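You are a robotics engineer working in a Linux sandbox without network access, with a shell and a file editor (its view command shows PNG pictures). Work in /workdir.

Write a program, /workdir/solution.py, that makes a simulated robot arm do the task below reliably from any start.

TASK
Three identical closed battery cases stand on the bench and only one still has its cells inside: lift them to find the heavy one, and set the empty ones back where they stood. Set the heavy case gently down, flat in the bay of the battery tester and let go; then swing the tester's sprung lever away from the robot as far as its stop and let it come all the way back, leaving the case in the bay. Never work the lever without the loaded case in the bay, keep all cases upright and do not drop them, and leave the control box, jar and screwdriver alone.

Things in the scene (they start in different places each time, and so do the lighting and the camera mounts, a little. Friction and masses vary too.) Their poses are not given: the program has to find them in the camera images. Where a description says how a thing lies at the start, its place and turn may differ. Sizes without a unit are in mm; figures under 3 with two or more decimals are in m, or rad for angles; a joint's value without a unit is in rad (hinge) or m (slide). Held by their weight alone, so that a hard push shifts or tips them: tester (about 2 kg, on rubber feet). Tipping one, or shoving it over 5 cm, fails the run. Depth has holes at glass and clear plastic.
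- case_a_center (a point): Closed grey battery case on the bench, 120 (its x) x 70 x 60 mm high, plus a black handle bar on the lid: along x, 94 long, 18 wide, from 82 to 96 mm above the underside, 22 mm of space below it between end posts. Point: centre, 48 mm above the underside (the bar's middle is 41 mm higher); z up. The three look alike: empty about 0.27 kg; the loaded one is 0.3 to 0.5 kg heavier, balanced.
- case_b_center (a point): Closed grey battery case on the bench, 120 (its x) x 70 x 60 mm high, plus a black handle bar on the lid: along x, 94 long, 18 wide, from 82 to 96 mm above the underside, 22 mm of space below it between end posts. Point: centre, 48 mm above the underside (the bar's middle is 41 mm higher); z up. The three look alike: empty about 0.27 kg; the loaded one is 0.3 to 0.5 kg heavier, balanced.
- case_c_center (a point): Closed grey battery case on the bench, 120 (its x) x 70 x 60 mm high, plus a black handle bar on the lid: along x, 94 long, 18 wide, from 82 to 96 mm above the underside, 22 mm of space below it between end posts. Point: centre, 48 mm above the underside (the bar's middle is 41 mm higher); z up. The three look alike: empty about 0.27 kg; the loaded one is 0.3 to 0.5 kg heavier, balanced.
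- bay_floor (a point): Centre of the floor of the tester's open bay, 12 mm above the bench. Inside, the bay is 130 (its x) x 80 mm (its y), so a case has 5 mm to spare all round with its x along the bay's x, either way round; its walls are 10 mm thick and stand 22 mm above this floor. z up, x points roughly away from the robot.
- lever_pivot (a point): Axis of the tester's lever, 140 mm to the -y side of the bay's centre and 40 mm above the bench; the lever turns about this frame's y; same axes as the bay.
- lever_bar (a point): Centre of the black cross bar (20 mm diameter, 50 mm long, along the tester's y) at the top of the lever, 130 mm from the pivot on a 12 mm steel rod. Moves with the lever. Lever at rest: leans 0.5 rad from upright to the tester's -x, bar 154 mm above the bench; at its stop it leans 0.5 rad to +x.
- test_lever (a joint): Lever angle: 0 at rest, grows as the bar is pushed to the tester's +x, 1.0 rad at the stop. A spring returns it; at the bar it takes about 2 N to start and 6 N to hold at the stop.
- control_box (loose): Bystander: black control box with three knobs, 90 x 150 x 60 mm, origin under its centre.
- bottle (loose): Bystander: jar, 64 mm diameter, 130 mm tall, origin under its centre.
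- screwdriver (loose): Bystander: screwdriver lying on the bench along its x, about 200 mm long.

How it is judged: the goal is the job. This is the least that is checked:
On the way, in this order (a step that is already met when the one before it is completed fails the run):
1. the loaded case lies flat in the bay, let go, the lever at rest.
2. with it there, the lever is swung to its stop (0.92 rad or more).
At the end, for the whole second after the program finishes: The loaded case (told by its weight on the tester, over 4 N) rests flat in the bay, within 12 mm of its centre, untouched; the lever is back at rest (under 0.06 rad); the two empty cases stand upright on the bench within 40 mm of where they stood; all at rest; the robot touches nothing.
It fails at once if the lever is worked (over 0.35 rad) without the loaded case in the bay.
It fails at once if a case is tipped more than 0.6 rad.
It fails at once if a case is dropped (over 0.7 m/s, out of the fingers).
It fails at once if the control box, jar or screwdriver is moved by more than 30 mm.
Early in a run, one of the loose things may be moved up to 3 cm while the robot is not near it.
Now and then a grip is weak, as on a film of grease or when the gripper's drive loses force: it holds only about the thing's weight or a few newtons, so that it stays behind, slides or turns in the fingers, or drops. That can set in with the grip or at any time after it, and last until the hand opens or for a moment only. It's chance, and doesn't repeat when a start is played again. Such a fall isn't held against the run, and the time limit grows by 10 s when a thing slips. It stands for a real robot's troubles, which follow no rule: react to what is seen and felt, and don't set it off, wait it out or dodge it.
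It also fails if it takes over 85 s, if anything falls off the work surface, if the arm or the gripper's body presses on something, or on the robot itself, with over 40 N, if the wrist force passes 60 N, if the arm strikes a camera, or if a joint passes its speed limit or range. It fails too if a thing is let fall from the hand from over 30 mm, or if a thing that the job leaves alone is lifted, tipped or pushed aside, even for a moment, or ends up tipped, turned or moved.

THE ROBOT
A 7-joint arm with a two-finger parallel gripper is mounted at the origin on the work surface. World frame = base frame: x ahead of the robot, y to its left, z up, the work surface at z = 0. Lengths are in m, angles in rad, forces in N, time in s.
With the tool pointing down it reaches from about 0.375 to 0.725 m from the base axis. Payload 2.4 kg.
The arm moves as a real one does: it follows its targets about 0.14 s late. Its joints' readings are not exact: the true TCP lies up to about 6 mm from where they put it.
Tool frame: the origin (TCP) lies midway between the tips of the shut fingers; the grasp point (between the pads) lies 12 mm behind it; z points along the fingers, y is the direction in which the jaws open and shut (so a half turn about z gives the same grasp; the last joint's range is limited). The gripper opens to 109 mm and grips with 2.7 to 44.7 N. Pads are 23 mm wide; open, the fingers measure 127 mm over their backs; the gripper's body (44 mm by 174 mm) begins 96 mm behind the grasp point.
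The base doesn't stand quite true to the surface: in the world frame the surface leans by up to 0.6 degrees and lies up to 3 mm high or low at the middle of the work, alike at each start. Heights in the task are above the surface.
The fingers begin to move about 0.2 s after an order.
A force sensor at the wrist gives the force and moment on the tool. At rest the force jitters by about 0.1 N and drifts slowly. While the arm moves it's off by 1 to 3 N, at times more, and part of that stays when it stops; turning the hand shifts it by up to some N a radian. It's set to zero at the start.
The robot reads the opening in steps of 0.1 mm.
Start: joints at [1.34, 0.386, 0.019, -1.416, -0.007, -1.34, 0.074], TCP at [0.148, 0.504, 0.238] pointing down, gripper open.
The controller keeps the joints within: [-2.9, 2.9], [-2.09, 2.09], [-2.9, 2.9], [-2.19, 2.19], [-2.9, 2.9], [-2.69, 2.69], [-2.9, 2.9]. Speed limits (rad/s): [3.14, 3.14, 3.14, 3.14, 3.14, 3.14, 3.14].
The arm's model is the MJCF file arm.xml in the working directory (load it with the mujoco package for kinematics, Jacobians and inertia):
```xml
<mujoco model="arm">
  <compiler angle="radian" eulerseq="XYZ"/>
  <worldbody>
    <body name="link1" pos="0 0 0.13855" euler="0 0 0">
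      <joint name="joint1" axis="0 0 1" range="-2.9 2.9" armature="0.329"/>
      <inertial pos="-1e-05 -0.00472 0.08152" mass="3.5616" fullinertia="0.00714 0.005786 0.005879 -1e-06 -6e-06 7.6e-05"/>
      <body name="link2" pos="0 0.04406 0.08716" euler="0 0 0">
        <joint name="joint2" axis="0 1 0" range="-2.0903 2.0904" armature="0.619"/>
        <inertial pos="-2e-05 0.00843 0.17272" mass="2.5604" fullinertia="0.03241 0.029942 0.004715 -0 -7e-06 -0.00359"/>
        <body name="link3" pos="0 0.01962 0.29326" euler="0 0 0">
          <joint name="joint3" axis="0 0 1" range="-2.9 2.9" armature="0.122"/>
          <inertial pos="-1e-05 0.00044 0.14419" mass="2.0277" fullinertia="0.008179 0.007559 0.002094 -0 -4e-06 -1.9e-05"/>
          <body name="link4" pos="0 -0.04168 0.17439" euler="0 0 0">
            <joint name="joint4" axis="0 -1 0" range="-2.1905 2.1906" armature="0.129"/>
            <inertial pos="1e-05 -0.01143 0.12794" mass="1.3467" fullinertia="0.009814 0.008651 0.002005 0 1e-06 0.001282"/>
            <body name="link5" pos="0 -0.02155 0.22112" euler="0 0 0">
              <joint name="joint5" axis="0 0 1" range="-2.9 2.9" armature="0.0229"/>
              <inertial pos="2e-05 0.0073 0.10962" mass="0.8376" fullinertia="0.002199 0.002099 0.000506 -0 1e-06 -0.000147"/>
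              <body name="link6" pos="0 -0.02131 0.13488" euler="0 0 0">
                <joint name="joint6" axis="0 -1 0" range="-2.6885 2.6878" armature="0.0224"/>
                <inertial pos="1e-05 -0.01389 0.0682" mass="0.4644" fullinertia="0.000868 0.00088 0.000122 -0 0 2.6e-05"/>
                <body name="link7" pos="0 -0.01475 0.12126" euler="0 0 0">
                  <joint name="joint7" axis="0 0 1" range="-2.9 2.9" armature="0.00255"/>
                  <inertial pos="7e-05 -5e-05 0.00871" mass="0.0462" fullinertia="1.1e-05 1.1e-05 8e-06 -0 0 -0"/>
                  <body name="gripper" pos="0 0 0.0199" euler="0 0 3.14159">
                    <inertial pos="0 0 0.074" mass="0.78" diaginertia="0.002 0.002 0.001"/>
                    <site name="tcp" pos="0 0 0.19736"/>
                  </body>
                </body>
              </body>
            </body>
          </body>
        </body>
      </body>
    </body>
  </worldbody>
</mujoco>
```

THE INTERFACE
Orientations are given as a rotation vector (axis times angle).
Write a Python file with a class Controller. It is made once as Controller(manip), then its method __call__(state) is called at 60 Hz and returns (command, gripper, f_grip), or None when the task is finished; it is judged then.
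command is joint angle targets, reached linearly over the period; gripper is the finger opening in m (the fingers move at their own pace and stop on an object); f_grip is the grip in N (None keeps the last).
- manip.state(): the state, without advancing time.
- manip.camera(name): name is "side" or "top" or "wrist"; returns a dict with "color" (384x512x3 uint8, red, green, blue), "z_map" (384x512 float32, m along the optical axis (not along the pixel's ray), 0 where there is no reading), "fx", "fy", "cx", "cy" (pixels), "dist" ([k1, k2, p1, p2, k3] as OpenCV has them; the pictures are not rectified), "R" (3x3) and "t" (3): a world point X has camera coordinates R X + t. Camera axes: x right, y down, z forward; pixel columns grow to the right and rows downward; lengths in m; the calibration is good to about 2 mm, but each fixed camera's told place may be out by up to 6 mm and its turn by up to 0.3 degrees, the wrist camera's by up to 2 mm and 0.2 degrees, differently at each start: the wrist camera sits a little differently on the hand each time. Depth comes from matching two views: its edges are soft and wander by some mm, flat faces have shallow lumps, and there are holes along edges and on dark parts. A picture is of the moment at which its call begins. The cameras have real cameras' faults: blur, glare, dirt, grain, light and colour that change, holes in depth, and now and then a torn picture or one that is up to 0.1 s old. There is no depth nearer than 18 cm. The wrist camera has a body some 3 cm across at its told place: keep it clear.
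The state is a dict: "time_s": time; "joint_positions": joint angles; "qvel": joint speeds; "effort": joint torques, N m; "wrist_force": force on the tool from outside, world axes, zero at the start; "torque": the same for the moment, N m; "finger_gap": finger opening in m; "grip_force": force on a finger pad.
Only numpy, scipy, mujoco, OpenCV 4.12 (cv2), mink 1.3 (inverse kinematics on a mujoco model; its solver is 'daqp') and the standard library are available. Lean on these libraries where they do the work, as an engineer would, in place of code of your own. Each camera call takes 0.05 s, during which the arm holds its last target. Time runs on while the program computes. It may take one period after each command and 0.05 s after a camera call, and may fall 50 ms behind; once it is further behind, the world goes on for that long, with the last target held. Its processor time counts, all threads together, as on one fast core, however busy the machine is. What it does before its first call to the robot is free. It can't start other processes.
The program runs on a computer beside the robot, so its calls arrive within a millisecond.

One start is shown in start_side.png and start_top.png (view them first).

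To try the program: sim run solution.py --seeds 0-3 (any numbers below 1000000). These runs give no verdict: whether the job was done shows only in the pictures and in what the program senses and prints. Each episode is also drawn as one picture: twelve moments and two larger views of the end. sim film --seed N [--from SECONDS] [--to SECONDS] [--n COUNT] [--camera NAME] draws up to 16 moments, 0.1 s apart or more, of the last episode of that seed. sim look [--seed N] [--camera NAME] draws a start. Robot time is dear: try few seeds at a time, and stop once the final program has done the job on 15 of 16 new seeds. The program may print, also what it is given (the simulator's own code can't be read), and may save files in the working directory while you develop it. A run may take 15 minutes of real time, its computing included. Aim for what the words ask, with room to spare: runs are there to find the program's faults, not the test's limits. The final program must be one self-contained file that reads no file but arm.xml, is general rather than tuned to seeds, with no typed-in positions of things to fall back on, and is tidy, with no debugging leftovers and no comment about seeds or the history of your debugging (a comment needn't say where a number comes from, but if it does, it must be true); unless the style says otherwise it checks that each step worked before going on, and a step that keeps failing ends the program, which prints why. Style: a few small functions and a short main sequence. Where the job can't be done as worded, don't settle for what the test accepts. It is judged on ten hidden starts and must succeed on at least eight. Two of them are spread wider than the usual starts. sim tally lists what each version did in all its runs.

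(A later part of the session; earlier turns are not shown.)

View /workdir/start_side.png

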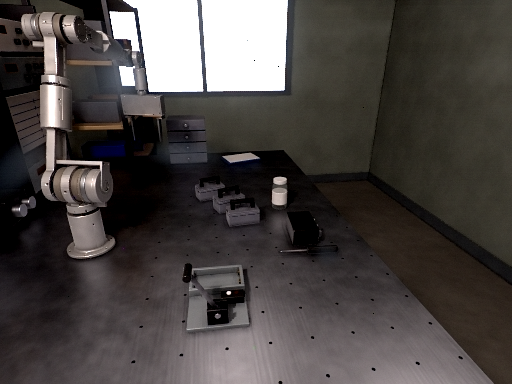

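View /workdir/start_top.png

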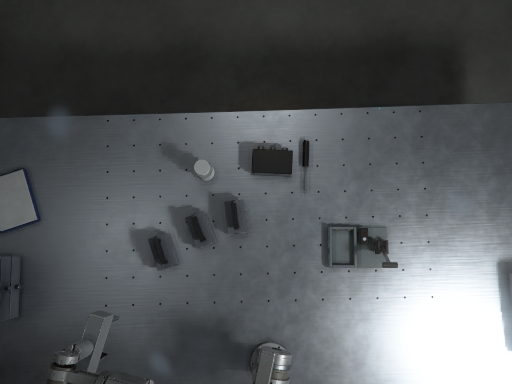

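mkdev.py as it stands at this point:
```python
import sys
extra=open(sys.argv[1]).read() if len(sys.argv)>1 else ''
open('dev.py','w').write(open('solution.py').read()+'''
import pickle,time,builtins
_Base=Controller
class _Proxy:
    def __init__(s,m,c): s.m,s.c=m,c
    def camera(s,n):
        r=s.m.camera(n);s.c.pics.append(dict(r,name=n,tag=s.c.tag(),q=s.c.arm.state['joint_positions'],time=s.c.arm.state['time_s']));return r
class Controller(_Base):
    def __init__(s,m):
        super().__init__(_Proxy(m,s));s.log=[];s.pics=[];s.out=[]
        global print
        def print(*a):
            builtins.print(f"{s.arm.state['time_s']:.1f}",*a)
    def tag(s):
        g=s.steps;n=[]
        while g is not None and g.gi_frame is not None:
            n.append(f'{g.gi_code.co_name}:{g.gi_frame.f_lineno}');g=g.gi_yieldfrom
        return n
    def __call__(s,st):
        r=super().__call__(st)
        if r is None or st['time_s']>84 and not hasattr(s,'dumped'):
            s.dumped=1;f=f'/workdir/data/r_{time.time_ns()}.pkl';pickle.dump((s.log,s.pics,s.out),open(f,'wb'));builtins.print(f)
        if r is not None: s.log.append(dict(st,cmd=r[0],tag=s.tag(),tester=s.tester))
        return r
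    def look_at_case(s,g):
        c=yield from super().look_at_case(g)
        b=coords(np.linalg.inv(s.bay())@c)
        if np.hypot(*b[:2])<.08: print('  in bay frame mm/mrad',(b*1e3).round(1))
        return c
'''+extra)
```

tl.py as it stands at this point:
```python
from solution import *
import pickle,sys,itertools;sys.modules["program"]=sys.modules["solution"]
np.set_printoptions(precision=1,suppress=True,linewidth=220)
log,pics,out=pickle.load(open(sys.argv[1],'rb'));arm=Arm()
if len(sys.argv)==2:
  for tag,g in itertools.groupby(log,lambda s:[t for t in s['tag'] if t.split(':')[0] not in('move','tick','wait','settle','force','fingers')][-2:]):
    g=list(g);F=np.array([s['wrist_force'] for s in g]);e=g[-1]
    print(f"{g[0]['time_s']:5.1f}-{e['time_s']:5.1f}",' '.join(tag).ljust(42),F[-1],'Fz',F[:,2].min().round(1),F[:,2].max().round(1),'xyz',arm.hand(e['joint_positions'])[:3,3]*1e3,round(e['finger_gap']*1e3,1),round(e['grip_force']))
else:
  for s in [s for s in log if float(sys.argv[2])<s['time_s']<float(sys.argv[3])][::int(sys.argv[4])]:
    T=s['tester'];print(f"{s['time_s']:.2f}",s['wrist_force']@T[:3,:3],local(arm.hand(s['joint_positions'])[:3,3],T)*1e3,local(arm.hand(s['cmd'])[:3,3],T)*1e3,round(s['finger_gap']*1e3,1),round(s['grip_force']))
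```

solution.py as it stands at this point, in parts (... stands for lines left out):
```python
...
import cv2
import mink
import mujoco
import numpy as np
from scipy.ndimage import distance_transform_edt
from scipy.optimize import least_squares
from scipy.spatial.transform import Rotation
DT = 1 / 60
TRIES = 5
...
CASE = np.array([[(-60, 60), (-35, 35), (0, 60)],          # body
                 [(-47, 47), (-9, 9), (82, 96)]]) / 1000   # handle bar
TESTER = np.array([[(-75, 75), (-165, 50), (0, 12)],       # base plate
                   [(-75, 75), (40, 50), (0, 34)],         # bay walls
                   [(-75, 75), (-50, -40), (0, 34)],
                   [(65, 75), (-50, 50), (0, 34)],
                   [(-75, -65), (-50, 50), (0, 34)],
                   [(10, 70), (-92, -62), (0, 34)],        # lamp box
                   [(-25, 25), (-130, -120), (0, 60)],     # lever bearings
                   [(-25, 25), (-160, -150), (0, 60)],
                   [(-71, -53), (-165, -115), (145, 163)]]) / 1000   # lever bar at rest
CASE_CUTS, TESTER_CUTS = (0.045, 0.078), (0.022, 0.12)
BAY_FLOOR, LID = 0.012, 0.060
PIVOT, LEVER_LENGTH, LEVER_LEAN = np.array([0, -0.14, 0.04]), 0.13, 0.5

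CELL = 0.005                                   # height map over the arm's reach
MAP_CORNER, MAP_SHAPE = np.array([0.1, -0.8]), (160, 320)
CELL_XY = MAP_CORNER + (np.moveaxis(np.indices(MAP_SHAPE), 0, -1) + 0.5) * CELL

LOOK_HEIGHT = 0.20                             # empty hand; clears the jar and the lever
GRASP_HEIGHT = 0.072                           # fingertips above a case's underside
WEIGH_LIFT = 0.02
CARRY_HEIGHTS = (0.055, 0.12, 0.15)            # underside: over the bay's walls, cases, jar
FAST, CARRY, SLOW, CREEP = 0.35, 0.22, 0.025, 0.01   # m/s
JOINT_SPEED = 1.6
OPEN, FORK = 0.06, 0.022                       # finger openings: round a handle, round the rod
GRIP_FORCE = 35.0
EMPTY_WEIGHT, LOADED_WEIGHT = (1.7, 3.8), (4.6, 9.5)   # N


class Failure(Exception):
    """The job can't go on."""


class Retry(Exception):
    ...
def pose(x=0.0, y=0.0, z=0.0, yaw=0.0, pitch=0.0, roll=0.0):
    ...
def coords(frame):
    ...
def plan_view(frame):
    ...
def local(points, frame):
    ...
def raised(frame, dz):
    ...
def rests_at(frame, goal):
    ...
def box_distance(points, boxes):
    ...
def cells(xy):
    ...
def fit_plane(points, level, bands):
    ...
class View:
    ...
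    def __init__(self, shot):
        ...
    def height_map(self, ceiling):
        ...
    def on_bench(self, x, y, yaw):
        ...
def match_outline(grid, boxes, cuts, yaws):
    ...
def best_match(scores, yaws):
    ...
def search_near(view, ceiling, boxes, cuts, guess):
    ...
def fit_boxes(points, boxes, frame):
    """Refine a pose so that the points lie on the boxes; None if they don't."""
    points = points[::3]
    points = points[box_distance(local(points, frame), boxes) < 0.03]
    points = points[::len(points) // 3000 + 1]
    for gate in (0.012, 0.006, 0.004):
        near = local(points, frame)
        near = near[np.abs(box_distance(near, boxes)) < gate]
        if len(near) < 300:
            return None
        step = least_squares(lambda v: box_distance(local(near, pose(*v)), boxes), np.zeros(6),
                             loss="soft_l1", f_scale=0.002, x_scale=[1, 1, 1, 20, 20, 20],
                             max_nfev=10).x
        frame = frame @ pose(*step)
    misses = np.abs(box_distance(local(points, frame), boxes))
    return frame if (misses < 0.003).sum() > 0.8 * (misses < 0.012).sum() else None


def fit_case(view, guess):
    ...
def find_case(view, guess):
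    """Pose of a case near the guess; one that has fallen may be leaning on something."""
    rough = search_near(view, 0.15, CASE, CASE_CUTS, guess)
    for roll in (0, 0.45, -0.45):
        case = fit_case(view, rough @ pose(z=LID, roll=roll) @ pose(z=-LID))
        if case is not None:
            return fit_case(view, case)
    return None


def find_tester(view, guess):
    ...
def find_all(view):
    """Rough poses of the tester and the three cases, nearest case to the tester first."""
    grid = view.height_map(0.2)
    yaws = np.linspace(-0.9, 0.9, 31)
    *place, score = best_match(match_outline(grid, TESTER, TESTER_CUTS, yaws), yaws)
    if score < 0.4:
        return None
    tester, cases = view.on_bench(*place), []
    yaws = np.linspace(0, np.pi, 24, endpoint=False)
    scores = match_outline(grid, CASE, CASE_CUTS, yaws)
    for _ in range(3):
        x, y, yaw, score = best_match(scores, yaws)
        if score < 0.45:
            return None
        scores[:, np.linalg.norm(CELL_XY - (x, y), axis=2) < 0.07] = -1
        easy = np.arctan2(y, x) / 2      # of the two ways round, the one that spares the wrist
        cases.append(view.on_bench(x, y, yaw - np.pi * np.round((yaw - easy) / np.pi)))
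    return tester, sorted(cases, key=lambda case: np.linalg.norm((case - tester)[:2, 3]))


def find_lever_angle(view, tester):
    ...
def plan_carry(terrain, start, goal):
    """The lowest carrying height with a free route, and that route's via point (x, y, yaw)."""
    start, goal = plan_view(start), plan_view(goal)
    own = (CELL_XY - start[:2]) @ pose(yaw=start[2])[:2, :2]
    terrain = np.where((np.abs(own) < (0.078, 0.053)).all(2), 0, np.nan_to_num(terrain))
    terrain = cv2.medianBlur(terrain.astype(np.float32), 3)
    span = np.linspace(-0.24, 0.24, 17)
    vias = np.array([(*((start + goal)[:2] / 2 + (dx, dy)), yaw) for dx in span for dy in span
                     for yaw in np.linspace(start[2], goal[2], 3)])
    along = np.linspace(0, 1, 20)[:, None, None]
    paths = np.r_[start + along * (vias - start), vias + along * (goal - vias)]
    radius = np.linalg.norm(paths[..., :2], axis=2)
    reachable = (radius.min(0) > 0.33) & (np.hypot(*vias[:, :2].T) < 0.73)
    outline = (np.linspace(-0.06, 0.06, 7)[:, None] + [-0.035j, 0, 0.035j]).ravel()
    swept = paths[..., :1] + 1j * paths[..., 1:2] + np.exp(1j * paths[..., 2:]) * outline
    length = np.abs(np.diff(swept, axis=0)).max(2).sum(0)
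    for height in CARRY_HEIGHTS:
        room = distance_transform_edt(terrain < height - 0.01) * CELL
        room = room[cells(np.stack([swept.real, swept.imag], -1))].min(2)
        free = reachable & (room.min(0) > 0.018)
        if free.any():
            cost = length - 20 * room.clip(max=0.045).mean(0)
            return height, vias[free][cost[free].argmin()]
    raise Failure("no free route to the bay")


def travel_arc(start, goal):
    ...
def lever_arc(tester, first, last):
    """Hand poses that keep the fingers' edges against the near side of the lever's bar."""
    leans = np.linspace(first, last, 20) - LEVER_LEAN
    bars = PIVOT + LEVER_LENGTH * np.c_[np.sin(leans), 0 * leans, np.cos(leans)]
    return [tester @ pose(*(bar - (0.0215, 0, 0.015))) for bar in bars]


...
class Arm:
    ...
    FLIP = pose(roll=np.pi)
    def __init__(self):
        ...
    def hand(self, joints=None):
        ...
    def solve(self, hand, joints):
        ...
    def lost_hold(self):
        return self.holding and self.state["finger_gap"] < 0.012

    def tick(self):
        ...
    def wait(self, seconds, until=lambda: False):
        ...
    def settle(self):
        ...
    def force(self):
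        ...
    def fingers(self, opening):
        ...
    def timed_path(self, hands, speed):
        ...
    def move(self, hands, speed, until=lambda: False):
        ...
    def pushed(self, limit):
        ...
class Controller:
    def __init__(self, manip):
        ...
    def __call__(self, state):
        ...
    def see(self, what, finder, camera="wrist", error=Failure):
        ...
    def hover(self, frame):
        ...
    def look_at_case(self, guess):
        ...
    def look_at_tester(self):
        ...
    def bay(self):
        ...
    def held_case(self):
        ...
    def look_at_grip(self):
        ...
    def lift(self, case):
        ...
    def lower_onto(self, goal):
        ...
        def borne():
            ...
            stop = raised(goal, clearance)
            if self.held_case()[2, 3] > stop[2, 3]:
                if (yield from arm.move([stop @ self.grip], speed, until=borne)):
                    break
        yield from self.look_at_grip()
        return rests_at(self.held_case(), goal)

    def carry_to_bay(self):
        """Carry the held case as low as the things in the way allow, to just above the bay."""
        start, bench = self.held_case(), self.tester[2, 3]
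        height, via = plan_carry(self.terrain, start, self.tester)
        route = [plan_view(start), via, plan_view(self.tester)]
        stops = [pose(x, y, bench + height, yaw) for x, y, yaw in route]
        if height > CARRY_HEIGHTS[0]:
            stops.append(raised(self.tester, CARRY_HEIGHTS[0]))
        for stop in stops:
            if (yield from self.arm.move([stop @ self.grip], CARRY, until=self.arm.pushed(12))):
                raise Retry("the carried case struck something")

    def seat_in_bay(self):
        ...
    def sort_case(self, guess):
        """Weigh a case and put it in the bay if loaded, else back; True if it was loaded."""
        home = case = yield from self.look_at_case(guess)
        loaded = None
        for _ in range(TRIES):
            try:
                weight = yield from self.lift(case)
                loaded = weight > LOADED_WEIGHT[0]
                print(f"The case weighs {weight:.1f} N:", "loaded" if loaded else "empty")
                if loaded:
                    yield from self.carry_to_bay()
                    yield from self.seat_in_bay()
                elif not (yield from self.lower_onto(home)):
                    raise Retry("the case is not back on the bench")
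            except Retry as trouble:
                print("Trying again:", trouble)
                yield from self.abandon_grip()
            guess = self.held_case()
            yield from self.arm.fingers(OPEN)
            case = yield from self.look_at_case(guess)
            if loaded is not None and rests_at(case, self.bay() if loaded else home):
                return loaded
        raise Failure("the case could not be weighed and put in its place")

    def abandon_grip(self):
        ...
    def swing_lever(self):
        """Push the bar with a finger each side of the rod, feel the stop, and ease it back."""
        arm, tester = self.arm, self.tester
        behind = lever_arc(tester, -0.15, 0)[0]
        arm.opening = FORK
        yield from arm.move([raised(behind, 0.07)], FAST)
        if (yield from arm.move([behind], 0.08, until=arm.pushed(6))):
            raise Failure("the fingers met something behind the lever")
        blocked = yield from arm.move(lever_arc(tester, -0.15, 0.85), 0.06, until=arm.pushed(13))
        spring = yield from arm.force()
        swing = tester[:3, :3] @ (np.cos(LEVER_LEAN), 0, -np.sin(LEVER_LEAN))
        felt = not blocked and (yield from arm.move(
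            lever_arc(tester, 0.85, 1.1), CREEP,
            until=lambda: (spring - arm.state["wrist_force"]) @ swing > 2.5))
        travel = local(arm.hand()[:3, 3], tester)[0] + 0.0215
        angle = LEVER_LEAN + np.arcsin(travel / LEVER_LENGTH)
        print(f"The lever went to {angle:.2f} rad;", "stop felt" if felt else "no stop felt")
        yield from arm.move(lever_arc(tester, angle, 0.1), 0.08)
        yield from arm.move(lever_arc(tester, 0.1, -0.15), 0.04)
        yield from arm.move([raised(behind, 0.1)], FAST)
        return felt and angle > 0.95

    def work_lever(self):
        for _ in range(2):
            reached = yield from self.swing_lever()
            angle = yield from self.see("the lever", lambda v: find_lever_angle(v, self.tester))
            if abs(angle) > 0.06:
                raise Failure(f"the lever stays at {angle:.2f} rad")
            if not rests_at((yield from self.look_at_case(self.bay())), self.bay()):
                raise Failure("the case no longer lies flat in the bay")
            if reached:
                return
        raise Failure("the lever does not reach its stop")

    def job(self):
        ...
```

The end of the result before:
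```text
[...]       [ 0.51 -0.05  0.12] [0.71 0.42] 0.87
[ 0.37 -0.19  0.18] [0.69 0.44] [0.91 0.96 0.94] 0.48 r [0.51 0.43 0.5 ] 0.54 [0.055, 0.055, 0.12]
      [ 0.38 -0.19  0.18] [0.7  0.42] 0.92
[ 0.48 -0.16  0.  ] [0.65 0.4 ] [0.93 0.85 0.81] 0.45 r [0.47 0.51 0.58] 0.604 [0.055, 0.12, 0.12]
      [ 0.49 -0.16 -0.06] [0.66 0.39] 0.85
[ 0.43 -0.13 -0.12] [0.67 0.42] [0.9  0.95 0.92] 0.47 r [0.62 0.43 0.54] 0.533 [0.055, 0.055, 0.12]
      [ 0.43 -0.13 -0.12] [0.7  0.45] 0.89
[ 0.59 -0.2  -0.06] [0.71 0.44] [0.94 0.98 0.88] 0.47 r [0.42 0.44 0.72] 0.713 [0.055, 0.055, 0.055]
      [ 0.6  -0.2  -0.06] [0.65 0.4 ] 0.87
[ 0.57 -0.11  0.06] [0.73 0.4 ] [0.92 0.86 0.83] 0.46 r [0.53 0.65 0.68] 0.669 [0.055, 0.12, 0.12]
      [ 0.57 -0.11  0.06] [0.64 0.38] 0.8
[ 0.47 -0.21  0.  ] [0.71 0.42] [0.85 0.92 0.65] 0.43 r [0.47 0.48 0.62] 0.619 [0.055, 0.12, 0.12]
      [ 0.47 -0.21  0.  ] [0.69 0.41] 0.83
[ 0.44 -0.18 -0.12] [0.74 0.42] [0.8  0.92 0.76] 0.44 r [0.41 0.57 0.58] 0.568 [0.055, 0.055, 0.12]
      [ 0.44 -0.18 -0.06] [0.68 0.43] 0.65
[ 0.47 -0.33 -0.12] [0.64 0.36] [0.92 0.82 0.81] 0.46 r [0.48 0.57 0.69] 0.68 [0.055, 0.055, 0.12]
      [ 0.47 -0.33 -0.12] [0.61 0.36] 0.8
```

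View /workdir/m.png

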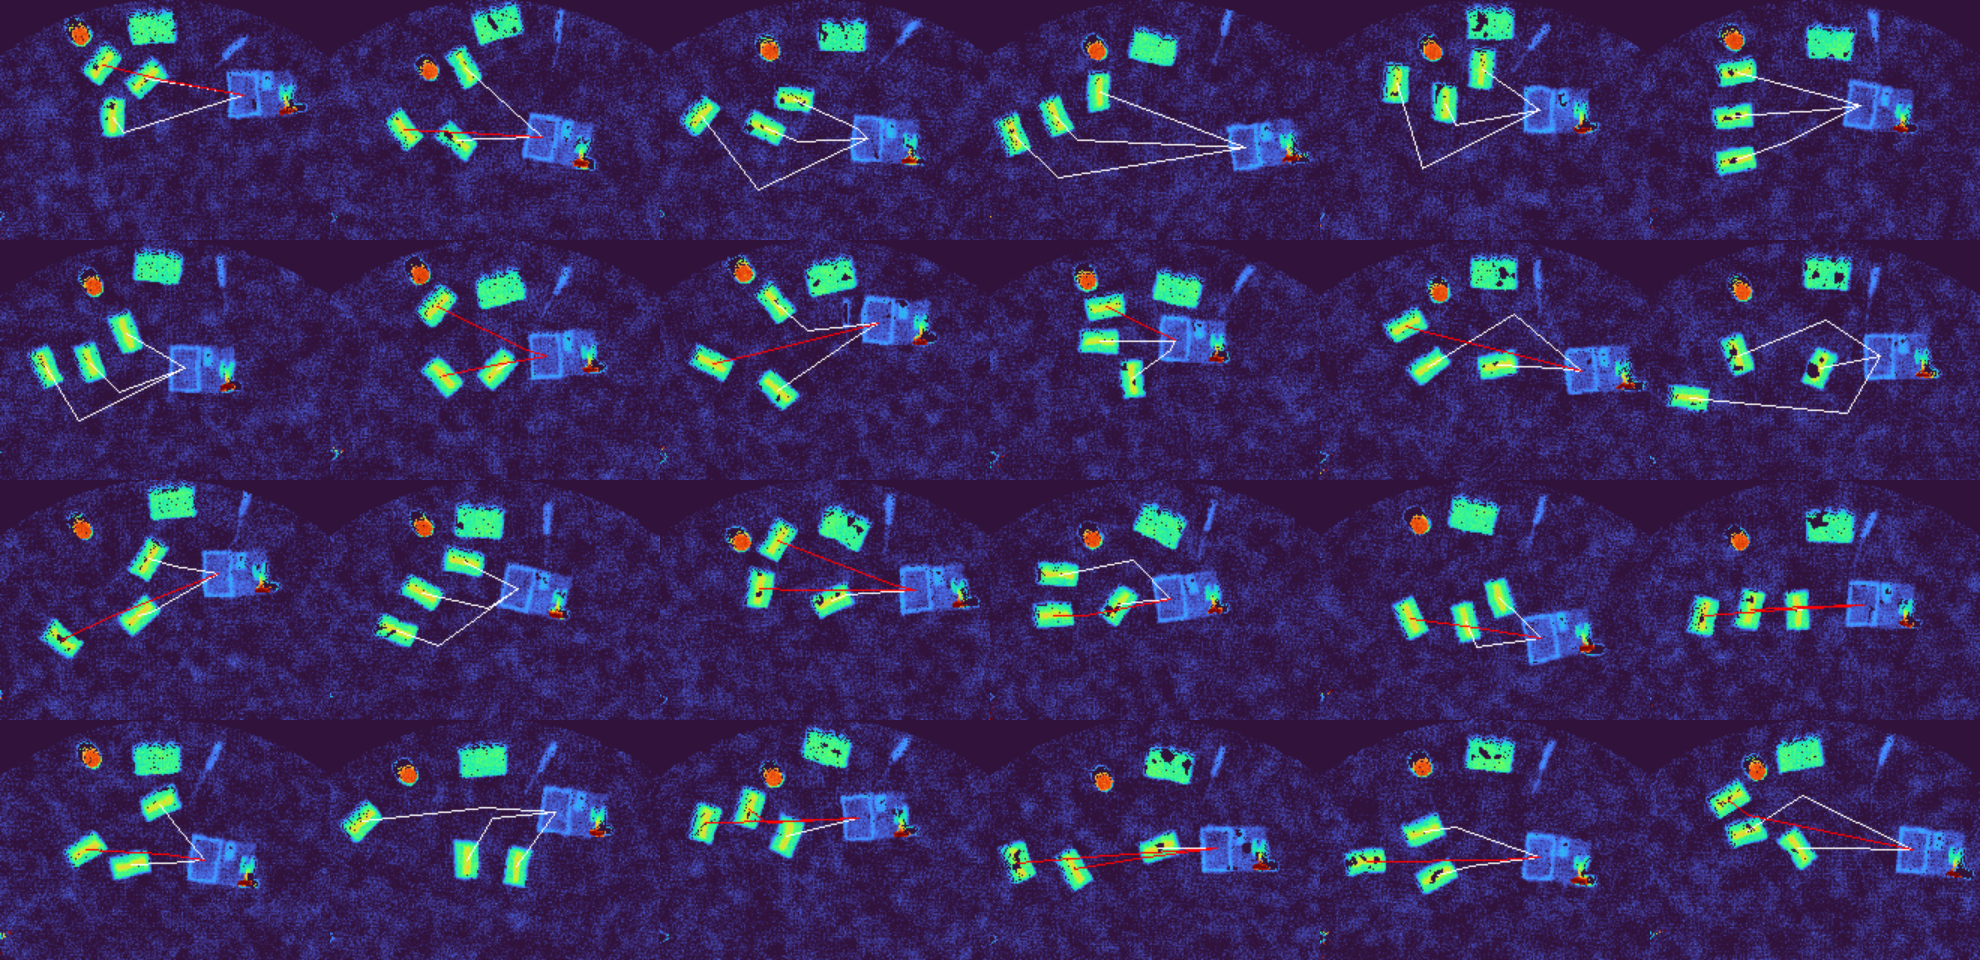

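```bash
cd /workdir; python - <<'E'
s=open('solution.py').read()
def rep(a,b):
    global s
    assert s.count(a)==1,a
    s=s.replace(a,b)
rep('''    return frame if (misses < 0.003).sum() > 0.8 * (misses < 0.012).sum() else None''',
'''    upright = frame[2, 2] > 0.75
    return frame if upright and (misses < 0.003).sum() > 0.8 * (misses < 0.012).sum() else None''')
rep("(0, 0.45, -0.45)","(0, 0.3, -0.3, 0.6, -0.6)")
rep("score < 0.4:","score < MIN_MATCH:");rep("score < 0.45:","score < MIN_MATCH:")
rep("BAY_FLOOR, LID =","MIN_MATCH = 0.52\nBAY_FLOOR, LID =")
rep('''    length = np.abs(np.diff(swept, axis=0)).max(2).sum(0)
''','''    cost = np.abs(np.diff(swept, axis=0)).max(2).sum(0)      # length, plus nearness to things
''')
rep('''        if free.any():
            cost = length - 20 * room.clip(max=0.045).mean(0)
''','''        cost -= 20 * room.clip(max=0.045).mean(0)
        if free.any():
''')
open('solution.py','w').write(s)
E
python syn.py
cat > inj.py <<'E'
_Log=Controller
class Controller(_Log):
    t0=None
    def __call__(s,st):
        r=super().__call__(st)
        if r is None: return r
        if s.t0 is None and any('carry_to_bay' in t for t in s.tag()) and np.linalg.norm((s.held_case()-s.tester)[:2,3])<DIST:
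            s.t0=st['time_s'];print('forced drop')
        if s.t0 is not None and st['time_s']<s.t0+.2: return r[0],.024,r[2]
        return r
E
(cat inj.py; echo DIST=0.10) > i.py; python mkdev.py i.py; sim run dev.py --seeds 104-105
(cat inj.py; echo DIST=0.055) > i.py; python mkdev.py i.py; sim run dev.py --seeds 109
```

```text
bad 0
seed 104: ran (36.48 s, 0.71 s of it while the program computed)
  peaks (forces smoothed over 0.04 s; joint_speed as a share of its limit): {'wrist_N': 7.92, 'joint_speed': 0.36}
  printed:
    8.8 The case weighs 2.8 N: empty
    18.0 The case weighs 3.1 N: empty
    27.5 The case weighs 6.7 N: loaded
    31.2 forced drop
    31.8 Trying again: the case slipped out of the fingers
    35.2 Giving up: can't make out the case
    /workdir/data/r_1799218739477562731.pkl
seed 105: ran (61.78 s, 0.6 s of it while the program computed)
  peaks (forces smoothed over 0.04 s; joint_speed as a share of its limit): {'wrist_N': 9.75, 'joint_speed': 0.29}
  printed:
    8.3 The case weighs 2.7 N: empty
    17.3 The case weighs 2.7 N: empty
    26.8 The case weighs 6.8 N: loaded
    30.8 forced drop
    31.3 Trying again: the case slipped out of the fingers
    33.5   in bay frame mm/mrad [ -16.1   18.    23.4 -126.8  212.5  344.8]
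    37.6 The case weighs 6.8 N: loaded
    47.3   in bay frame mm/mrad [-0.7  1.2  0.1 12.6 -0.6 -3.5]
    55.2 The lever went to 0.99 rad; stop felt
    60.3   in bay frame mm/mrad [-1.1  1.4  0.1  0.2 -0.2 -2.5]
    60.3 Done
    /workdir/data/r_1799218809880808855.pkl
seed 104 drawn, picture: /workdir/pics/film_34_104.png
seed 105 drawn, picture: /workdir/pics/film_34_105.png
2 run
seed 109: ran (38.55 s, 0.32 s of it while the program computed)
  peaks (forces smoothed over 0.04 s; joint_speed as a share of its limit): {'wrist_N': 9.39, 'joint_speed': 0.21}
  printed:
    7.9 The case weighs 5.8 N: loaded
    9.5 forced drop
    10.1 Trying again: the case slipped out of the fingers
    12.3   in bay frame mm/mrad [-12.  -11.3   0.3   7.7   0.2  -1.4]
    16.0 The case weighs 6.5 N: loaded
    24.4   in bay frame mm/mrad [-0.7  1.1  0.3 10.  -0.1 -0.8]
    31.9 The lever went to 1.00 rad; stop felt
    37.1   in bay frame mm/mrad [-0.6  1.5  0.2  5.1 -0.3  0.3]
    37.1 Done
    /workdir/data/r_1799218921648702493.pkl
seed 109 drawn, picture: /workdir/pics/film_35_109.png
1 run
```

View /workdir/pics/film_34_104.png

```bash
cd /workdir; python tl.py data/r_1799218921648702493.pkl | head -32; python tl.py data/r_1799218739477562731.pkl 30.9 32 4; sim film --seed 104 --from 31 --to 32.5 --n 12 --camera wrist
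```

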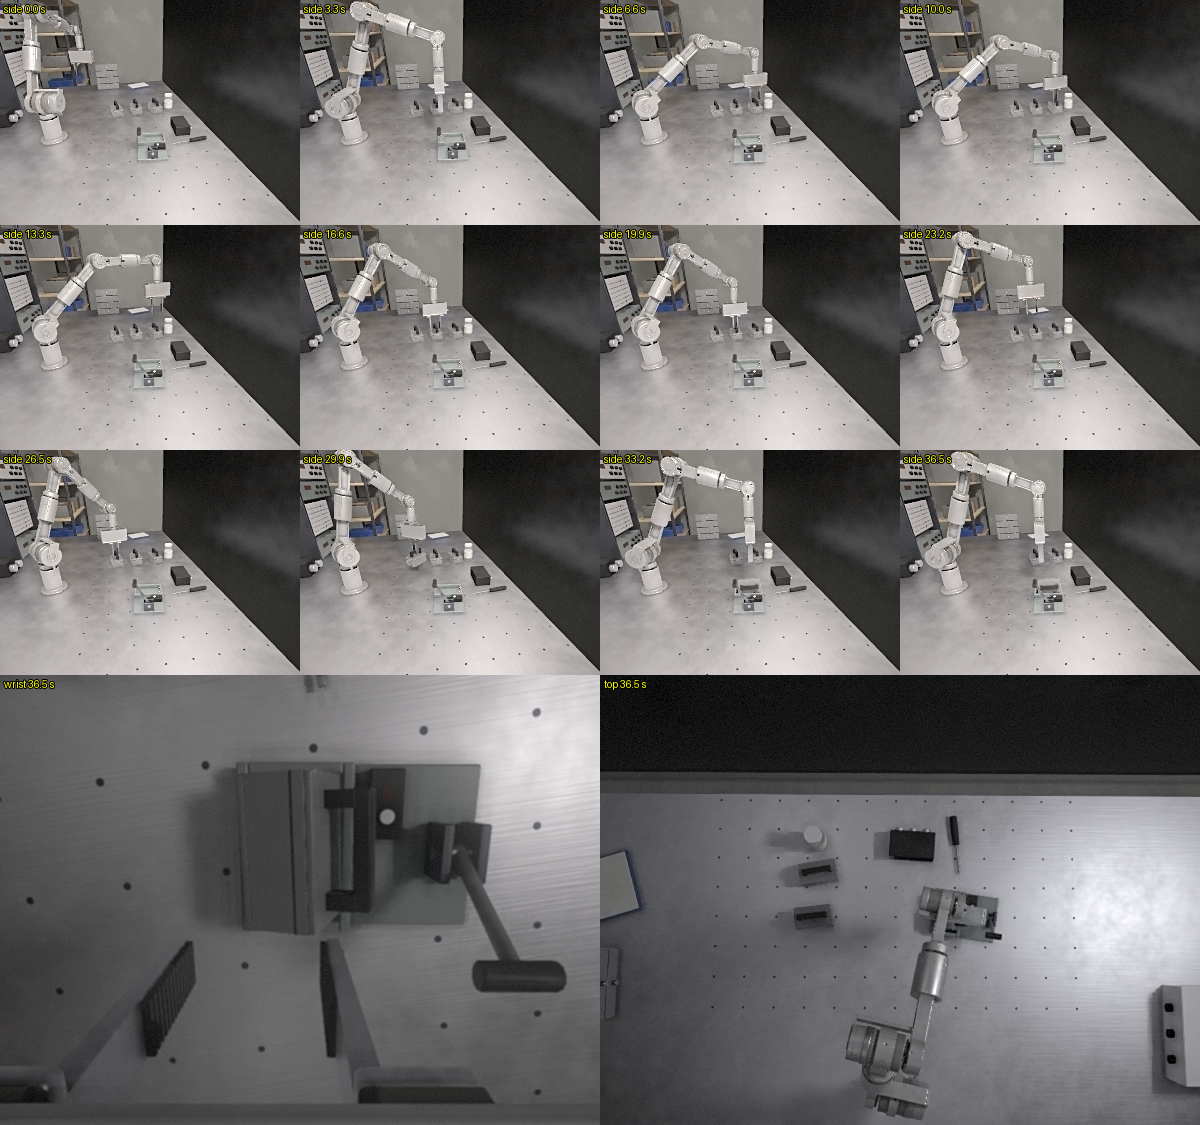

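```text
  0.0-  3.0 job:582 hover:429                          [0.4 0.  0.2] Fz -1.4 1.1 xyz [521.6 -68.1 200.1] 60.1 0
  3.0-  4.2 look_at_case:432 hover:429                 [0.5 0.1 0.1] Fz -0.8 1.0 xyz [393.2  72.4 200. ] 60.1 0
  4.3-  5.3 sort_case:518 lift:454                     [ 0.6  0.4 -0.2] Fz -0.9 0.9 xyz [438.7  84.2 106. ] 60.1 0
  5.3-  6.2 sort_case:518 lift:455                     [0.2 0.2 0.1] Fz -0.4 0.6 xyz [438.7  85.3  66.3] 60.1 0
  6.2-  6.4 sort_case:518 lift:457                     [0.3 0.  0. ] Fz -0.2 0.2 xyz [438.8  85.3  66.1] 60.1 0
  6.4-  7.0 sort_case:518 lift:458                     [-0.5  3.3  0.2] Fz -0.2 0.2 xyz [438.7  85.9  66. ] 19.9 1
  7.0-  7.7 sort_case:518 lift:460                     [-0.2  0.1 -5.8] Fz -6.8 0.7 xyz [437.6  84.3  85.2] 17.8 35
  7.7-  7.9 sort_case:518 lift:461                     [ 0.2  0.2 -5.9] Fz -6.0 -5.7 xyz [438.6  84.5  85.9] 17.8 35
  7.9- 10.1 sort_case:522 carry_to_bay:494             [0.9 0.4 0.4] Fz -7.3 0.6 xyz [563.  -45.1 121.3] 12.6 0
 10.1- 10.7 job:585 sort_case:530                      [ 0.7  0.5 -0. ] Fz -0.1 0.3 xyz [563.4 -43.9 120.5] 55.0 0
 10.7- 11.6 look_at_case:432 hover:428                 [0.7 0.6 0.3] Fz -1.1 0.9 xyz [563.2 -43.8 198.7] 60.1 0
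 11.6- 12.3 look_at_case:432 hover:429                 [0.5 0.5 0.3] Fz -0.2 0.5 xyz [520.2 -43.9 200.3] 60.1 0
 12.3- 13.3 sort_case:518 lift:454                     [0.4 0.5 0. ] Fz -0.5 1.3 xyz [558.5 -64.5 118.3] 60.1 0
 13.4- 14.2 sort_case:518 lift:455                     [0.5 0.3 0.3] Fz -0.4 1.0 xyz [558.4 -64.8  78.2] 60.1 0
 14.2- 14.5 sort_case:518 lift:457                     [0.6 0.2 0.4] Fz 0.1 0.5 xyz [558.6 -64.6  77.9] 60.1 0
 14.5- 15.0 sort_case:518 lift:458                     [ 0.8  3.3 -0.3] Fz -0.3 1.0 xyz [558.6 -63.8  77.8] 19.9 1
 15.0- 15.7 sort_case:518 lift:460                     [ 0.7  1.2 -5.9] Fz -6.7 0.7 xyz [558.6 -63.2  96.7] 17.8 35
 15.7- 15.9 sort_case:518 lift:461                     [ 0.8  2.2 -6.4] Fz -6.4 -5.9 xyz [558.6 -63.5  97.4] 17.8 35
 16.0- 18.1 sort_case:522 carry_to_bay:494             [ 0.7  0.5 -6. ] Fz -7.6 -5.0 xyz [568.8 -52.2 120.4] 17.8 35
 18.1- 19.1 sort_case:523 seat_in_bay:504              [ 0.9  0.7 -5.9] Fz -6.9 -5.0 xyz [556.2 -58.4 120.5] 17.8 35
 19.1- 19.3 seat_in_bay:506 lower_onto:472             [ 0.9  0.4 -5.8] Fz -6.0 -5.8 xyz [556.  -58.  120.5] 17.8 35
 19.3- 22.0 seat_in_bay:506 lower_onto:480             [-1.4  0.9  2.3] Fz -6.2 2.4 xyz [556.5 -57.3  77.7] 17.8 35
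 22.0- 22.6 job:585 sort_case:530                      [0.6 0.4 0.2] Fz -0.5 2.1 xyz [556.1 -57.3  77.7] 55.1 0
 22.6- 23.6 look_at_case:432 hover:428                 [0.6 0.3 0.3] Fz -1.2 0.8 xyz [556.4 -56.8 198.9] 60.1 0
 23.6- 24.4 look_at_case:432 hover:429                 [0.5 0.5 0.1] Fz -0.5 1.0 xyz [511.7 -57.3 200.3] 60.1 0
 24.4- 25.5 work_lever:570 swing_lever:551             [0.6 0.6 0.2] Fz -0.5 1.4 xyz [ 449.7 -194.1  194.3] 22.0 0
 25.6- 26.8 work_lever:570 swing_lever:552             [0.3 0.7 0.2] Fz -0.1 1.0 xyz [ 449.8 -194.2  124.6] 22.0 0
 26.8- 29.3 work_lever:570 swing_lever:554             [-4.  -1.1  3.5] Fz -1.5 6.6 xyz [ 572.4 -201.9  141.2] 22.0 2
 29.3- 29.5 work_lever:570 swing_lever:555             [-4.1 -1.4  3.1] Fz 2.9 3.4 xyz [ 572.6 -201.9  141.1] 22.0 2
 29.6- 31.9 work_lever:570 swing_lever:557             [-5.9 -0.9  6.7] Fz 2.6 7.4 xyz [ 590.4 -201.7  133. ] 22.0 3
 31.9- 33.8 work_lever:570 swing_lever:563             [-1.7  3.  -1. ] Fz -4.2 6.8 xyz [ 478.4 -194.9  140.3] 22.0 1
 33.8- 34.9 work_lever:570 swing_lever:564             [0.8 0.6 0.6] Fz -1.4 0.8 xyz [ 449.5 -195.6  124.6] 22.0 0
30.91 [-0.4 -0.1 -7.2] [-103.7  131.5  126.8] [-82.9 105.4 126.3] 17.8 35
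30.98 [-0.6 -1.2 -6.9] [-94.9 119.8 126.9] [-74.   93.7 126.4] 17.8 35
31.04 [-0.7 -1.1 -7. ] [-86.  108.1 126.9] [-65.2  82.  126.5] 17.8 35
31.11 [-1.1 -0.4 -7.4] [-77.1  96.5 127. ] [-56.3  70.3 126.5] 17.8 35
31.18 [-0.7 -0.8 -7. ] [-68.3  84.8 127.1] [-47.4  58.7 126.6] 17.8 35
31.24 [-1.  -0.4 -7.6] [-59.4  73.1 127.1] [-38.5  47.  126.7] 17.8 35
31.31 [ 0.1 -0.5 -7.3] [-50.5  61.3 127.2] [-29.7  35.3 126.7] 17.8 35
31.38 [-1.   0.  -7.6] [-41.7  49.5 127.3] [-20.9  23.8 126.8] 17.8 35
31.44 [-1.2 -0.1 -2.5] [-32.8  37.7 127.4] [-13.5  14.1 126.9] 18.3 0
31.51 [ 0.5  0.4 -0. ] [-22.4  25.4 129. ] [ -8.    6.7 126.9] 22.4 0
31.57 [-0.2 -1.8  0.1] [-14.3  13.7 129.5] [ -4.2   1.8 127. ] 23.6 0
31.64 [ 0.4 -0.3 -0.1] [ -8.7   6.5 129.5] [ -2.4  -0.7 127. ] 23.3 0
31.71 [-0.1 -0.5  0.1] [ -5.    1.  129.3] [ -2.3  -0.8 127. ] 17.0 0
31.77 [-0.1 -0.6 -0.1] [ -3.2  -1.6 128.8] [ -2.3  -0.8 127. ] 8.1 0
31.84 [-0.2 -0.6  0.1] [ -2.6  -2.1 128.3] [ -2.3  -0.8 127. ] 2.0 0
31.91 [-0.3 -0.   0. ] [ -2.7  -1.7 128. ] [ -2.3  -0.8 127. ] 0.6 0
31.98 [-0.3 -0.3 -0.2] [ -3.3  -1.5 127.6] [ -2.3  -0.8 127. ] 1.0 0
picture: /workdir/pics/part_0_104.png
```

```bash
cd /workdir; cat > t6.py <<'E'
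from solution import *
import pickle,sys,glob;sys.modules["program"]=sys.modules["solution"]
cv2.setNumThreads(1);np.set_printoptions(precision=1,suppress=True,linewidth=200)
for f in sorted(glob.glob('data/r_*')):
    log,pics,_=pickle.load(open(f,'rb'));T=log[-1]['tester'];print(f)
    for c in pics:
        t=' '.join(c['tag'])
        if 'look_at_tester' in t or 'work_lever' in t or ('look_at_case' in t and c is not pics[1]):
            v=View(c);r=find_tester(v,T)
            if r is not None and 'work' in t or r is not None and np.linalg.norm(v.points[:,:2].mean(0)-T[:2,3])<.08: print('  ',round(c['time'],1),c['tag'][1:3],coords(np.linalg.inv(T)@r)*1e3,round(find_lever_angle(v,T) or -9,3))
E
python t6.py
```

```text
data/r_1799217877723977695.pkl
data/r_1799217887373885100.pkl
data/r_1799218739477562731.pkl
data/r_1799218809880808855.pkl
data/r_1799218921648702493.pkl
```

```bash
cd /workdir; python - <<'E'
from solution import *
import pickle,sys,glob;sys.modules["program"]=sys.modules["solution"]
cv2.setNumThreads(1);np.set_printoptions(precision=1,suppress=True,linewidth=200);arm=Arm()
for f in sorted(glob.glob('data/r_*')):
    log,pics,_=pickle.load(open(f,'rb'));T=log[-1]['tester'];print(f)
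    for c in pics[1:]:
        h=local(arm.hand(c['q'])[:3,3],T)
        if np.hypot(h[0]+.04,h[1]+.05)<.12 and h[2]>.11:
            v=View(c);r=find_tester(v,T)
            print('  ',round(c['time'],1),h*1e3,None if r is None else coords(np.linalg.inv(T)@r)*1e3,round(find_lever_angle(v,T) or -9,3))
E
```

```text
data/r_1799217877723977695.pkl
   3.3 [-65.4  22.1 206.9] [ 0.5  0.9 -0.6 -3.4 -0.1  0.2] 0.027
   28.7 [ -2.5   0.6 126.2] [-0.  0. -0.  0.  0.  0.] 0.075
   28.7 [ -2.5   0.6 126.2] [-0.1  0.1  0.   0.7 -0.1  0.1] 0.082
   34.7 [-47.6   0.8 207. ] [ 0.6  0.7 -0.4 -5.9 -0.2  0.4] 0.032
   46.4 [-102.3 -140.   228.2] [  1.1   4.9   0.2 -15.   -2.1   2.9] 0.006
   47.5 [-48.1   0.8 207. ] [ 0.6  0.8 -0.4 -7.9 -0.2  0.4] 0.021
data/r_1799217887373885100.pkl
   3.3 [-51.3 -16.2 206.5] [ 0.1  0.1 -0.1 -6.5 -0.   0.4] 0.028
   39.4 [ -2.1   1.8 127.7] [-0. -0. -0.  0.  0. -0.] 0.078
   39.4 [ -2.1   1.8 127.7] [-0.2  0.1 -0.  -0.   0.1 -0. ] 0.079
   45.1 [-47.3  -1.4 206.4] [  0.3   0.3  -0.1 -11.8   0.1   0.1] 0.03
   56.9 [-101.9 -140.4  227.9] [  2.    2.9  -0.1 -21.9  -0.6   3. ] 0.004
   58.2 [-48.6  -0.7 206.4] [  0.3   0.3  -0.1 -11.7   0.    0.1] 0.028
data/r_1799218739477562731.pkl
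   3.2 [-52.1  -2.1 206.3] [ 0.  0.  0.  0.  0. -0.] 0.034
   34.0 [-48.3  -1.5 206.5] None -0.087
   34.3 [-48.6  -1.6 206.2] None -0.085
   34.5 [-48.7  -1.7 206.2] None -0.082
   34.7 [-48.7  -1.7 206.2] None -0.086
   34.9 [-48.7  -1.6 206.2] None -0.085
data/r_1799218809880808855.pkl
   3.2 [-42.2 -14.  204.4] [-0.1  0.3  0.1 -4.5 -0.2  0.3] 0.031
   33.5 [-48.7   0.8 204.6] [-0.2  0.4 -0.  -8.8 -0.2 -0.2] 0.033
   37.6 [ -5.7  -8.1 121.5] [ 0.7  1.7 -0.2  0.  -5.1  5.6] -9
   41.6 [ -1.    1.9 128.1] [-0.  0. -0. -0.  0.  0.] 0.082
   41.6 [ -1.    1.9 128.1] [-0.2  0.1  0.  -3.2 -0.1 -0.2] 0.081
   47.3 [-47.6   0.1 204.7] [  0.4   0.5   0.  -11.2  -0.1  -0.1] 0.027
   59.1 [-102.1 -140.3  227.9] None 0.007
   60.3 [-48.9   0.3 204.5] [ 0.3  0.4 -0.  -8.2 -0.  -0.1] 0.03
data/r_1799218921648702493.pkl
   3.0 [-36.6 -10.5 206. ] [13.8  7.2 -0.  -3.2 -0.3  0.3] 0.143
   12.3 [-39.5  13.6 206.2] [ 0.7 -0.3  0.  -9.3 -0.2 -0.3] 0.036
   18.1 [ 10.7   8.6 127.1] [ 0.2  0.4  0.   1.7 -0.1 -0.1] -9
   18.1 [ 10.7   8.6 127.1] [ 0.2  0.3  0.   0.5 -0.1 -0.2] -9
   18.8 [ -1.4   1.6 126.8] [ 0. -0. -0.  0.  0.  0.] 0.081
   18.8 [ -1.4   1.6 126.8] [ 0.2  0.2  0.  -1.8 -0.   0.1] 0.082
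   24.4 [-47.3  -0.3 206.1] [  0.8   0.2  -0.1 -14.3  -0.1  -0. ] 0.024
   35.9 [-102.5 -140.6  227.8] [  1.8   2.3  -0.1 -17.4  -0.6   3.4] 0.014
   37.1 [-49.   -0.2 205.8] [ 0.5  0.2 -0.1 -9.7 -0.1  0. ] 0.034
```

```bash
cd /workdir; python - <<'E'
from solution import *
import pickle,sys,glob;sys.modules["program"]=sys.modules["solution"]
np.set_printoptions(precision=1,suppress=True,linewidth=200)
log,pics,_=pickle.load(open('data/r_1799218921648702493.pkl','rb'));T=log[-1]['tester']
for c in pics[1:5]:
    r=find_tester(View(c),T);print(round(c['time'],1),None if r is None else coords(np.linalg.inv(T)@r)*1e3)
print(np.abs([s['wrist_force'][:2] for s in log if s['time_s']<12]).max(0))
E
python - <<'E'
s=open('solution.py').read()
def rep(a,b):
    global s
    assert s.count(a)==1,a
    s=s.replace(a,b)
rep('''        for _ in range(2):
            reached =''','''        """Swing the lever; check that it is back at rest and the case is still in the bay."""
        for _ in range(2):
            yield from self.look_at_tester()
            reached =''')
rep('''self.state["finger_gap"] < 0.012''','''self.state["finger_gap"] < HANDLE_WIDTH * 2 / 3''')
rep("BAY_FLOOR, LID = 0.012, 0.060","BAY_FLOOR, LID, HANDLE_WIDTH = 0.012, 0.060, 0.018")
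rep("bar - (0.0215, 0, 0.015)","bar + PUSH_OFFSET")
rep("tester)[0] + 0.0215","tester)[0] - PUSH_OFFSET[0]")
rep("GRIP_FORCE = 35.0\n","PUSH_OFFSET = np.array([-0.0215, 0, -0.015])   # fingertips from the centre of the lever's bar\nGRIP_FORCE = 35.0\n")
rep("MIN_MATCH = 0.52\n","MIN_MATCH = 0.52                               # least outline score that counts as found\n")
open('solution.py','w').write(s)
E
sed -n 95,290p solution.py; sim run solution.py --seeds 200-203
```

```text
3.0 [13.8  7.2 -0.  -3.2 -0.3  0.3]
4.3 [ 1.8 -1.1  0.2 -4.  -1.2 -3.7]
7.9 [ 1.7 -0.8  0.2 -4.2 -1.1 -3.7]
12.3 [ 0.7 -0.3  0.  -9.3 -0.2 -0.3]
[2.9 3.3]
    out = np.maximum(boxes[..., :1] - xyz, xyz - boxes[..., 1:])
    return (np.sqrt((np.maximum(out, 0) ** 2).sum(1)) + np.minimum(out.max(1), 0)).min(0)


def cells(xy):
    index = np.floor((xy - MAP_CORNER) / CELL).astype(int).clip(0, np.subtract(MAP_SHAPE, 1))
    return index[..., 0], index[..., 1]


# ---------------------------------------------------------------- perception

def fit_plane(points, level, bands):
    """Fit z = a x + b y + c to the points within ever narrower bands of z = level."""
    design, plane = np.c_[points[:, :2], np.ones(len(points))], np.array([0, 0, level])
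    for band in bands:
        near = np.abs(points[:, 2] - design @ plane) < band
        if near.sum() > 20:
            plane = np.linalg.lstsq(design[near], points[near, 2], rcond=None)[0]
    return plane


class View:
    """One depth picture: world points, their heights above the bench, and a height map."""

    def __init__(self, shot):
        row, col = np.nonzero(shot["z_map"])
        matrix = np.array([[shot["fx"], 0, shot["cx"]], [0, shot["fy"], shot["cy"]], [0, 0, 1]])
        rays = cv2.undistortPoints(np.c_[col, row].astype(np.float32)[:, None], matrix,
                                   np.asarray(shot["dist"]))[:, 0]
        points = np.c_[rays, np.ones(len(rays))] * shot["z_map"][row, col, None]
        points = (points - shot["t"]) @ shot["R"]
        self.points = points[(np.hypot(*points[:, :2].T) < 0.9) & (points[:, 0] > MAP_CORNER[0])]
        self.bench = fit_plane(self.points[::10], 0.0, (0.025, 0.012, 0.008, 0.006, 0.004, 0.004))
        self.heights = self.points[:, 2] - self.points[:, :2] @ self.bench[:2] - self.bench[2]

    def height_map(self, ceiling):
        """The highest point under the ceiling in each cell; NaN where nothing is seen."""
        keep = self.heights < ceiling
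        grid = np.full(MAP_SHAPE, -np.inf, np.float32)
        np.maximum.at(grid, cells(self.points[keep, :2]), self.heights[keep].astype(np.float32))
        return np.where(np.isinf(grid), np.nan, grid)

    def on_bench(self, x, y, yaw):
        a, b, c = self.bench
        return pose(x, y, a * x + b * y + c, pitch=-a, roll=b) @ pose(yaw=yaw)


def match_outline(grid, boxes, cuts, yaws):
    """Score (yaw, cell) by how well the map's slices at the cuts match the model's; 1 is best."""
    size = int(np.linalg.norm(np.abs(boxes[:, :2]).max(2), axis=1).max() / CELL) + 4
    offsets = np.mgrid[-size:size + 1, -size:size + 1].reshape(2, -1).T * CELL
    scores = np.zeros((len(yaws), *grid.shape), np.float32)
    for cut in cuts:
        seen = np.nan_to_num(np.sign(grid - cut)).astype(np.float32)
        tall = boxes[boxes[:, 2, 1] > cut, :2]
        out = box_distance(offsets, tall).reshape(2 * size + 1, -1)
        inside, around = out < 0, (out > 0.003) & (out < 0.018)
        kernel = (inside / inside.sum() - around / around.sum()).astype(np.float32)
        for score, yaw in zip(scores, yaws):
            turn = cv2.getRotationMatrix2D((size, size), np.degrees(yaw), 1)
            score += cv2.filter2D(seen, -1, cv2.warpAffine(kernel, turn, kernel.shape),
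                                  borderType=cv2.BORDER_CONSTANT)
    return scores / (2 * len(cuts))


def best_match(scores, yaws):
    turn, i, j = np.unravel_index(scores.argmax(), scores.shape)
    return *CELL_XY[i, j], yaws[turn], scores.max()


def search_near(view, ceiling, boxes, cuts, guess):
    x, y, yaw = plan_view(guess)
    yaws = yaw + np.linspace(-0.7, 0.7, 15)
    scores = match_outline(view.height_map(ceiling), boxes, cuts, yaws)
    scores[:, np.linalg.norm(CELL_XY - (x, y), axis=2) > 0.07] = -1
    return view.on_bench(*best_match(scores, yaws)[:3])


def fit_boxes(points, boxes, frame):
    """Refine a pose so that the points lie on the boxes; None if they don't."""
    points = points[::3]
    points = points[box_distance(local(points, frame), boxes) < 0.03]
    points = points[::len(points) // 3000 + 1]
    for gate in (0.012, 0.006, 0.004):
        near = local(points, frame)
        near = near[np.abs(box_distance(near, boxes)) < gate]
        if len(near) < 300:
            return None
        step = least_squares(lambda v: box_distance(local(near, pose(*v)), boxes), np.zeros(6),
                             loss="soft_l1", f_scale=0.002, x_scale=[1, 1, 1, 20, 20, 20],
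                             max_nfev=10).x
        frame = frame @ pose(*step)
    misses = np.abs(box_distance(local(points, frame), boxes))
    upright = frame[2, 2] > 0.75
    return frame if upright and (misses < 0.003).sum() > 0.8 * (misses < 0.012).sum() else None


def fit_case(view, guess):
    """Pose of the case over the guess, whatever its height and tilt: lid first, then outline."""
    points = view.points[view.heights > 0.042]
    lid = local(points, guess)
    lid = lid[(np.abs(lid[:, :2]) < (0.06, 0.035)).all(1)]
    if len(lid) < 500:
        return None
    a, b, c = fit_plane(lid, np.median(lid[:, 2]), (0.016, 0.012, 0.008, 0.005, 0.003))
    lid_frame = guess @ pose(z=c, pitch=-np.arctan(a), roll=np.arctan(b))
    return fit_boxes(points, CASE, lid_frame @ pose(z=-LID))


def find_case(view, guess):
    """Pose of a case near the guess; one that has fallen may be leaning on something."""
    rough = search_near(view, 0.15, CASE, CASE_CUTS, guess)
    for roll in (0, 0.3, -0.3, 0.6, -0.6):
        case = fit_case(view, rough @ pose(z=LID, roll=roll) @ pose(z=-LID))
        if case is not None:
            return fit_case(view, case)
    return None


def find_tester(view, guess):
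    """Matches only the low parts, so it also works with a case held over the bay."""
    rough = search_near(view, 0.07, TESTER, TESTER_CUTS[:1], guess)
    exact = fit_boxes(view.points[(view.heights > 0.022) & (view.heights < 0.065)], TESTER, rough)
    return None if exact is None else view.on_bench(*plan_view(exact))


def find_all(view):
    """Rough poses of the tester and the three cases, nearest case to the tester first."""
    grid = view.height_map(0.2)
    yaws = np.linspace(-0.9, 0.9, 31)
    *place, score = best_match(match_outline(grid, TESTER, TESTER_CUTS, yaws), yaws)
    if score < MIN_MATCH:
        return None
    tester, cases = view.on_bench(*place), []
    yaws = np.linspace(0, np.pi, 24, endpoint=False)
    scores = match_outline(grid, CASE, CASE_CUTS, yaws)
    for _ in range(3):
        x, y, yaw, score = best_match(scores, yaws)
        if score < MIN_MATCH:
            return None
        scores[:, np.linalg.norm(CELL_XY - (x, y), axis=2) < 0.07] = -1
        easy = np.arctan2(y, x) / 2      # of the two ways round, the one that spares the wrist
        cases.append(view.on_bench(x, y, yaw - np.pi * np.round((yaw - easy) / np.pi)))
    return tester, sorted(cases, key=lambda case: np.linalg.norm((case - tester)[:2, 3]))


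def find_lever_angle(view, tester):
    x, y, z = (local(view.points, tester) - PIVOT).T
    bar = (np.abs(y) < 0.03) & (np.abs(np.hypot(x, z) - LEVER_LENGTH) < 0.013) & (z > 0.09)
    return LEVER_LEAN + np.arcsin(np.median(x[bar]) / LEVER_LENGTH) if bar.sum() > 50 else None


# ---------------------------------------------------------------- planning

def plan_carry(terrain, start, goal):
    """The lowest carrying height with a free route, and that route's via point (x, y, yaw)."""
    start, goal = plan_view(start), plan_view(goal)
    own = (CELL_XY - start[:2]) @ pose(yaw=start[2])[:2, :2]
    terrain = np.where((np.abs(own) < (0.078, 0.053)).all(2), 0, np.nan_to_num(terrain))
    terrain = cv2.medianBlur(terrain.astype(np.float32), 3)
    span = np.linspace(-0.24, 0.24, 17)
    vias = np.array([(*((start + goal)[:2] / 2 + (dx, dy)), yaw) for dx in span for dy in span
                     for yaw in np.linspace(start[2], goal[2], 3)])
    along = np.linspace(0, 1, 20)[:, None, None]
    paths = np.r_[start + along * (vias - start), vias + along * (goal - vias)]
    radius = np.linalg.norm(paths[..., :2], axis=2)
    reachable = (radius.min(0) > 0.33) & (np.hypot(*vias[:, :2].T) < 0.73)
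    outline = (np.linspace(-0.06, 0.06, 7)[:, None] + [-0.035j, 0, 0.035j]).ravel()
    swept = paths[..., :1] + 1j * paths[..., 1:2] + np.exp(1j * paths[..., 2:]) * outline
    cost = np.abs(np.diff(swept, axis=0)).max(2).sum(0)      # length, plus nearness to things
    for height in CARRY_HEIGHTS:
        room = distance_transform_edt(terrain < height - 0.01) * CELL
        room = room[cells(np.stack([swept.real, swept.imag], -1))].min(2)
        free = reachable & (room.min(0) > 0.018)
        cost -= 20 * room.clip(max=0.045).mean(0)
        if free.any():
            return height, vias[free][cost[free].argmin()]
    raise Failure("no free route to the bay")


def travel_arc(start, goal):
    """Upright hand poses at the looking height that swing round the base from start to goal."""
    ends = [(np.hypot(x, y), np.arctan2(y, x), yaw) for x, y, yaw in map(plan_view, (start, goal))]
    return [pose(radius * np.cos(bearing), radius * np.sin(bearing), LOOK_HEIGHT, yaw)
            for radius, bearing, yaw in np.linspace(*ends, 10)[1:]]


def lever_arc(tester, first, last):
    """Hand poses that keep the fingers' edges against the near side of the lever's bar."""
    leans = np.linspace(first, last, 20) - LEVER_LEAN
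    bars = PIVOT + LEVER_LENGTH * np.c_[np.sin(leans), 0 * leans, np.cos(leans)]
    return [tester @ pose(*(bar + PUSH_OFFSET)) for bar in bars]


# ---------------------------------------------------------------- motion

seed 200: ran (53.23 s, 0.52 s of it while the program computed)
  peaks (forces smoothed over 0.04 s; joint_speed as a share of its limit): {'wrist_N': 9.13, 'joint_speed': 0.25}
  printed:
    The case weighs 3.0 N: empty
    The case weighs 3.0 N: empty
    The case weighs 6.7 N: loaded
    The lever went to 1.00 rad; stop felt
    Done
seed 201: ran (53.26 s, 0.42 s of it while the program computed)
  peaks (forces smoothed over 0.04 s; joint_speed as a share of its limit): {'wrist_N': 8.83, 'joint_speed': 0.33}
  printed:
    The case weighs 3.1 N: empty
    The case weighs 2.9 N: empty
    The case weighs 5.9 N: loaded
    The lever went to 1.01 rad; stop felt
    Done
seed 202: ran (33.52 s, 0.29 s of it while the program computed)
  peaks (forces smoothed over 0.04 s; joint_speed as a share of its limit): {'wrist_N': 9.71, 'joint_speed': 0.23}
  printed:
    The case weighs 7.5 N: loaded
    The lever went to 1.02 rad; stop felt
    Done
seed 203: ran (53.72 s, 0.5 s of it while the program computed)
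  peaks (forces smoothed over 0.04 s; joint_speed as a share of its limit): {'wrist_N': 9.28, 'joint_speed': 0.25}
  printed:
    The case weighs 2.7 N: empty
    The case weighs 2.9 N: empty
    The case weighs 7.1 N: loaded
    The lever went to 1.01 rad; stop felt
    Done
seed 200 drawn, picture: /workdir/pics/film_39_200.png
seed 201 drawn, picture: /workdir/pics/film_39_201.png
seed 202 drawn, picture: /workdir/pics/film_39_202.png
seed 203 drawn, picture: /workdir/pics/film_39_203.png
4 run
```

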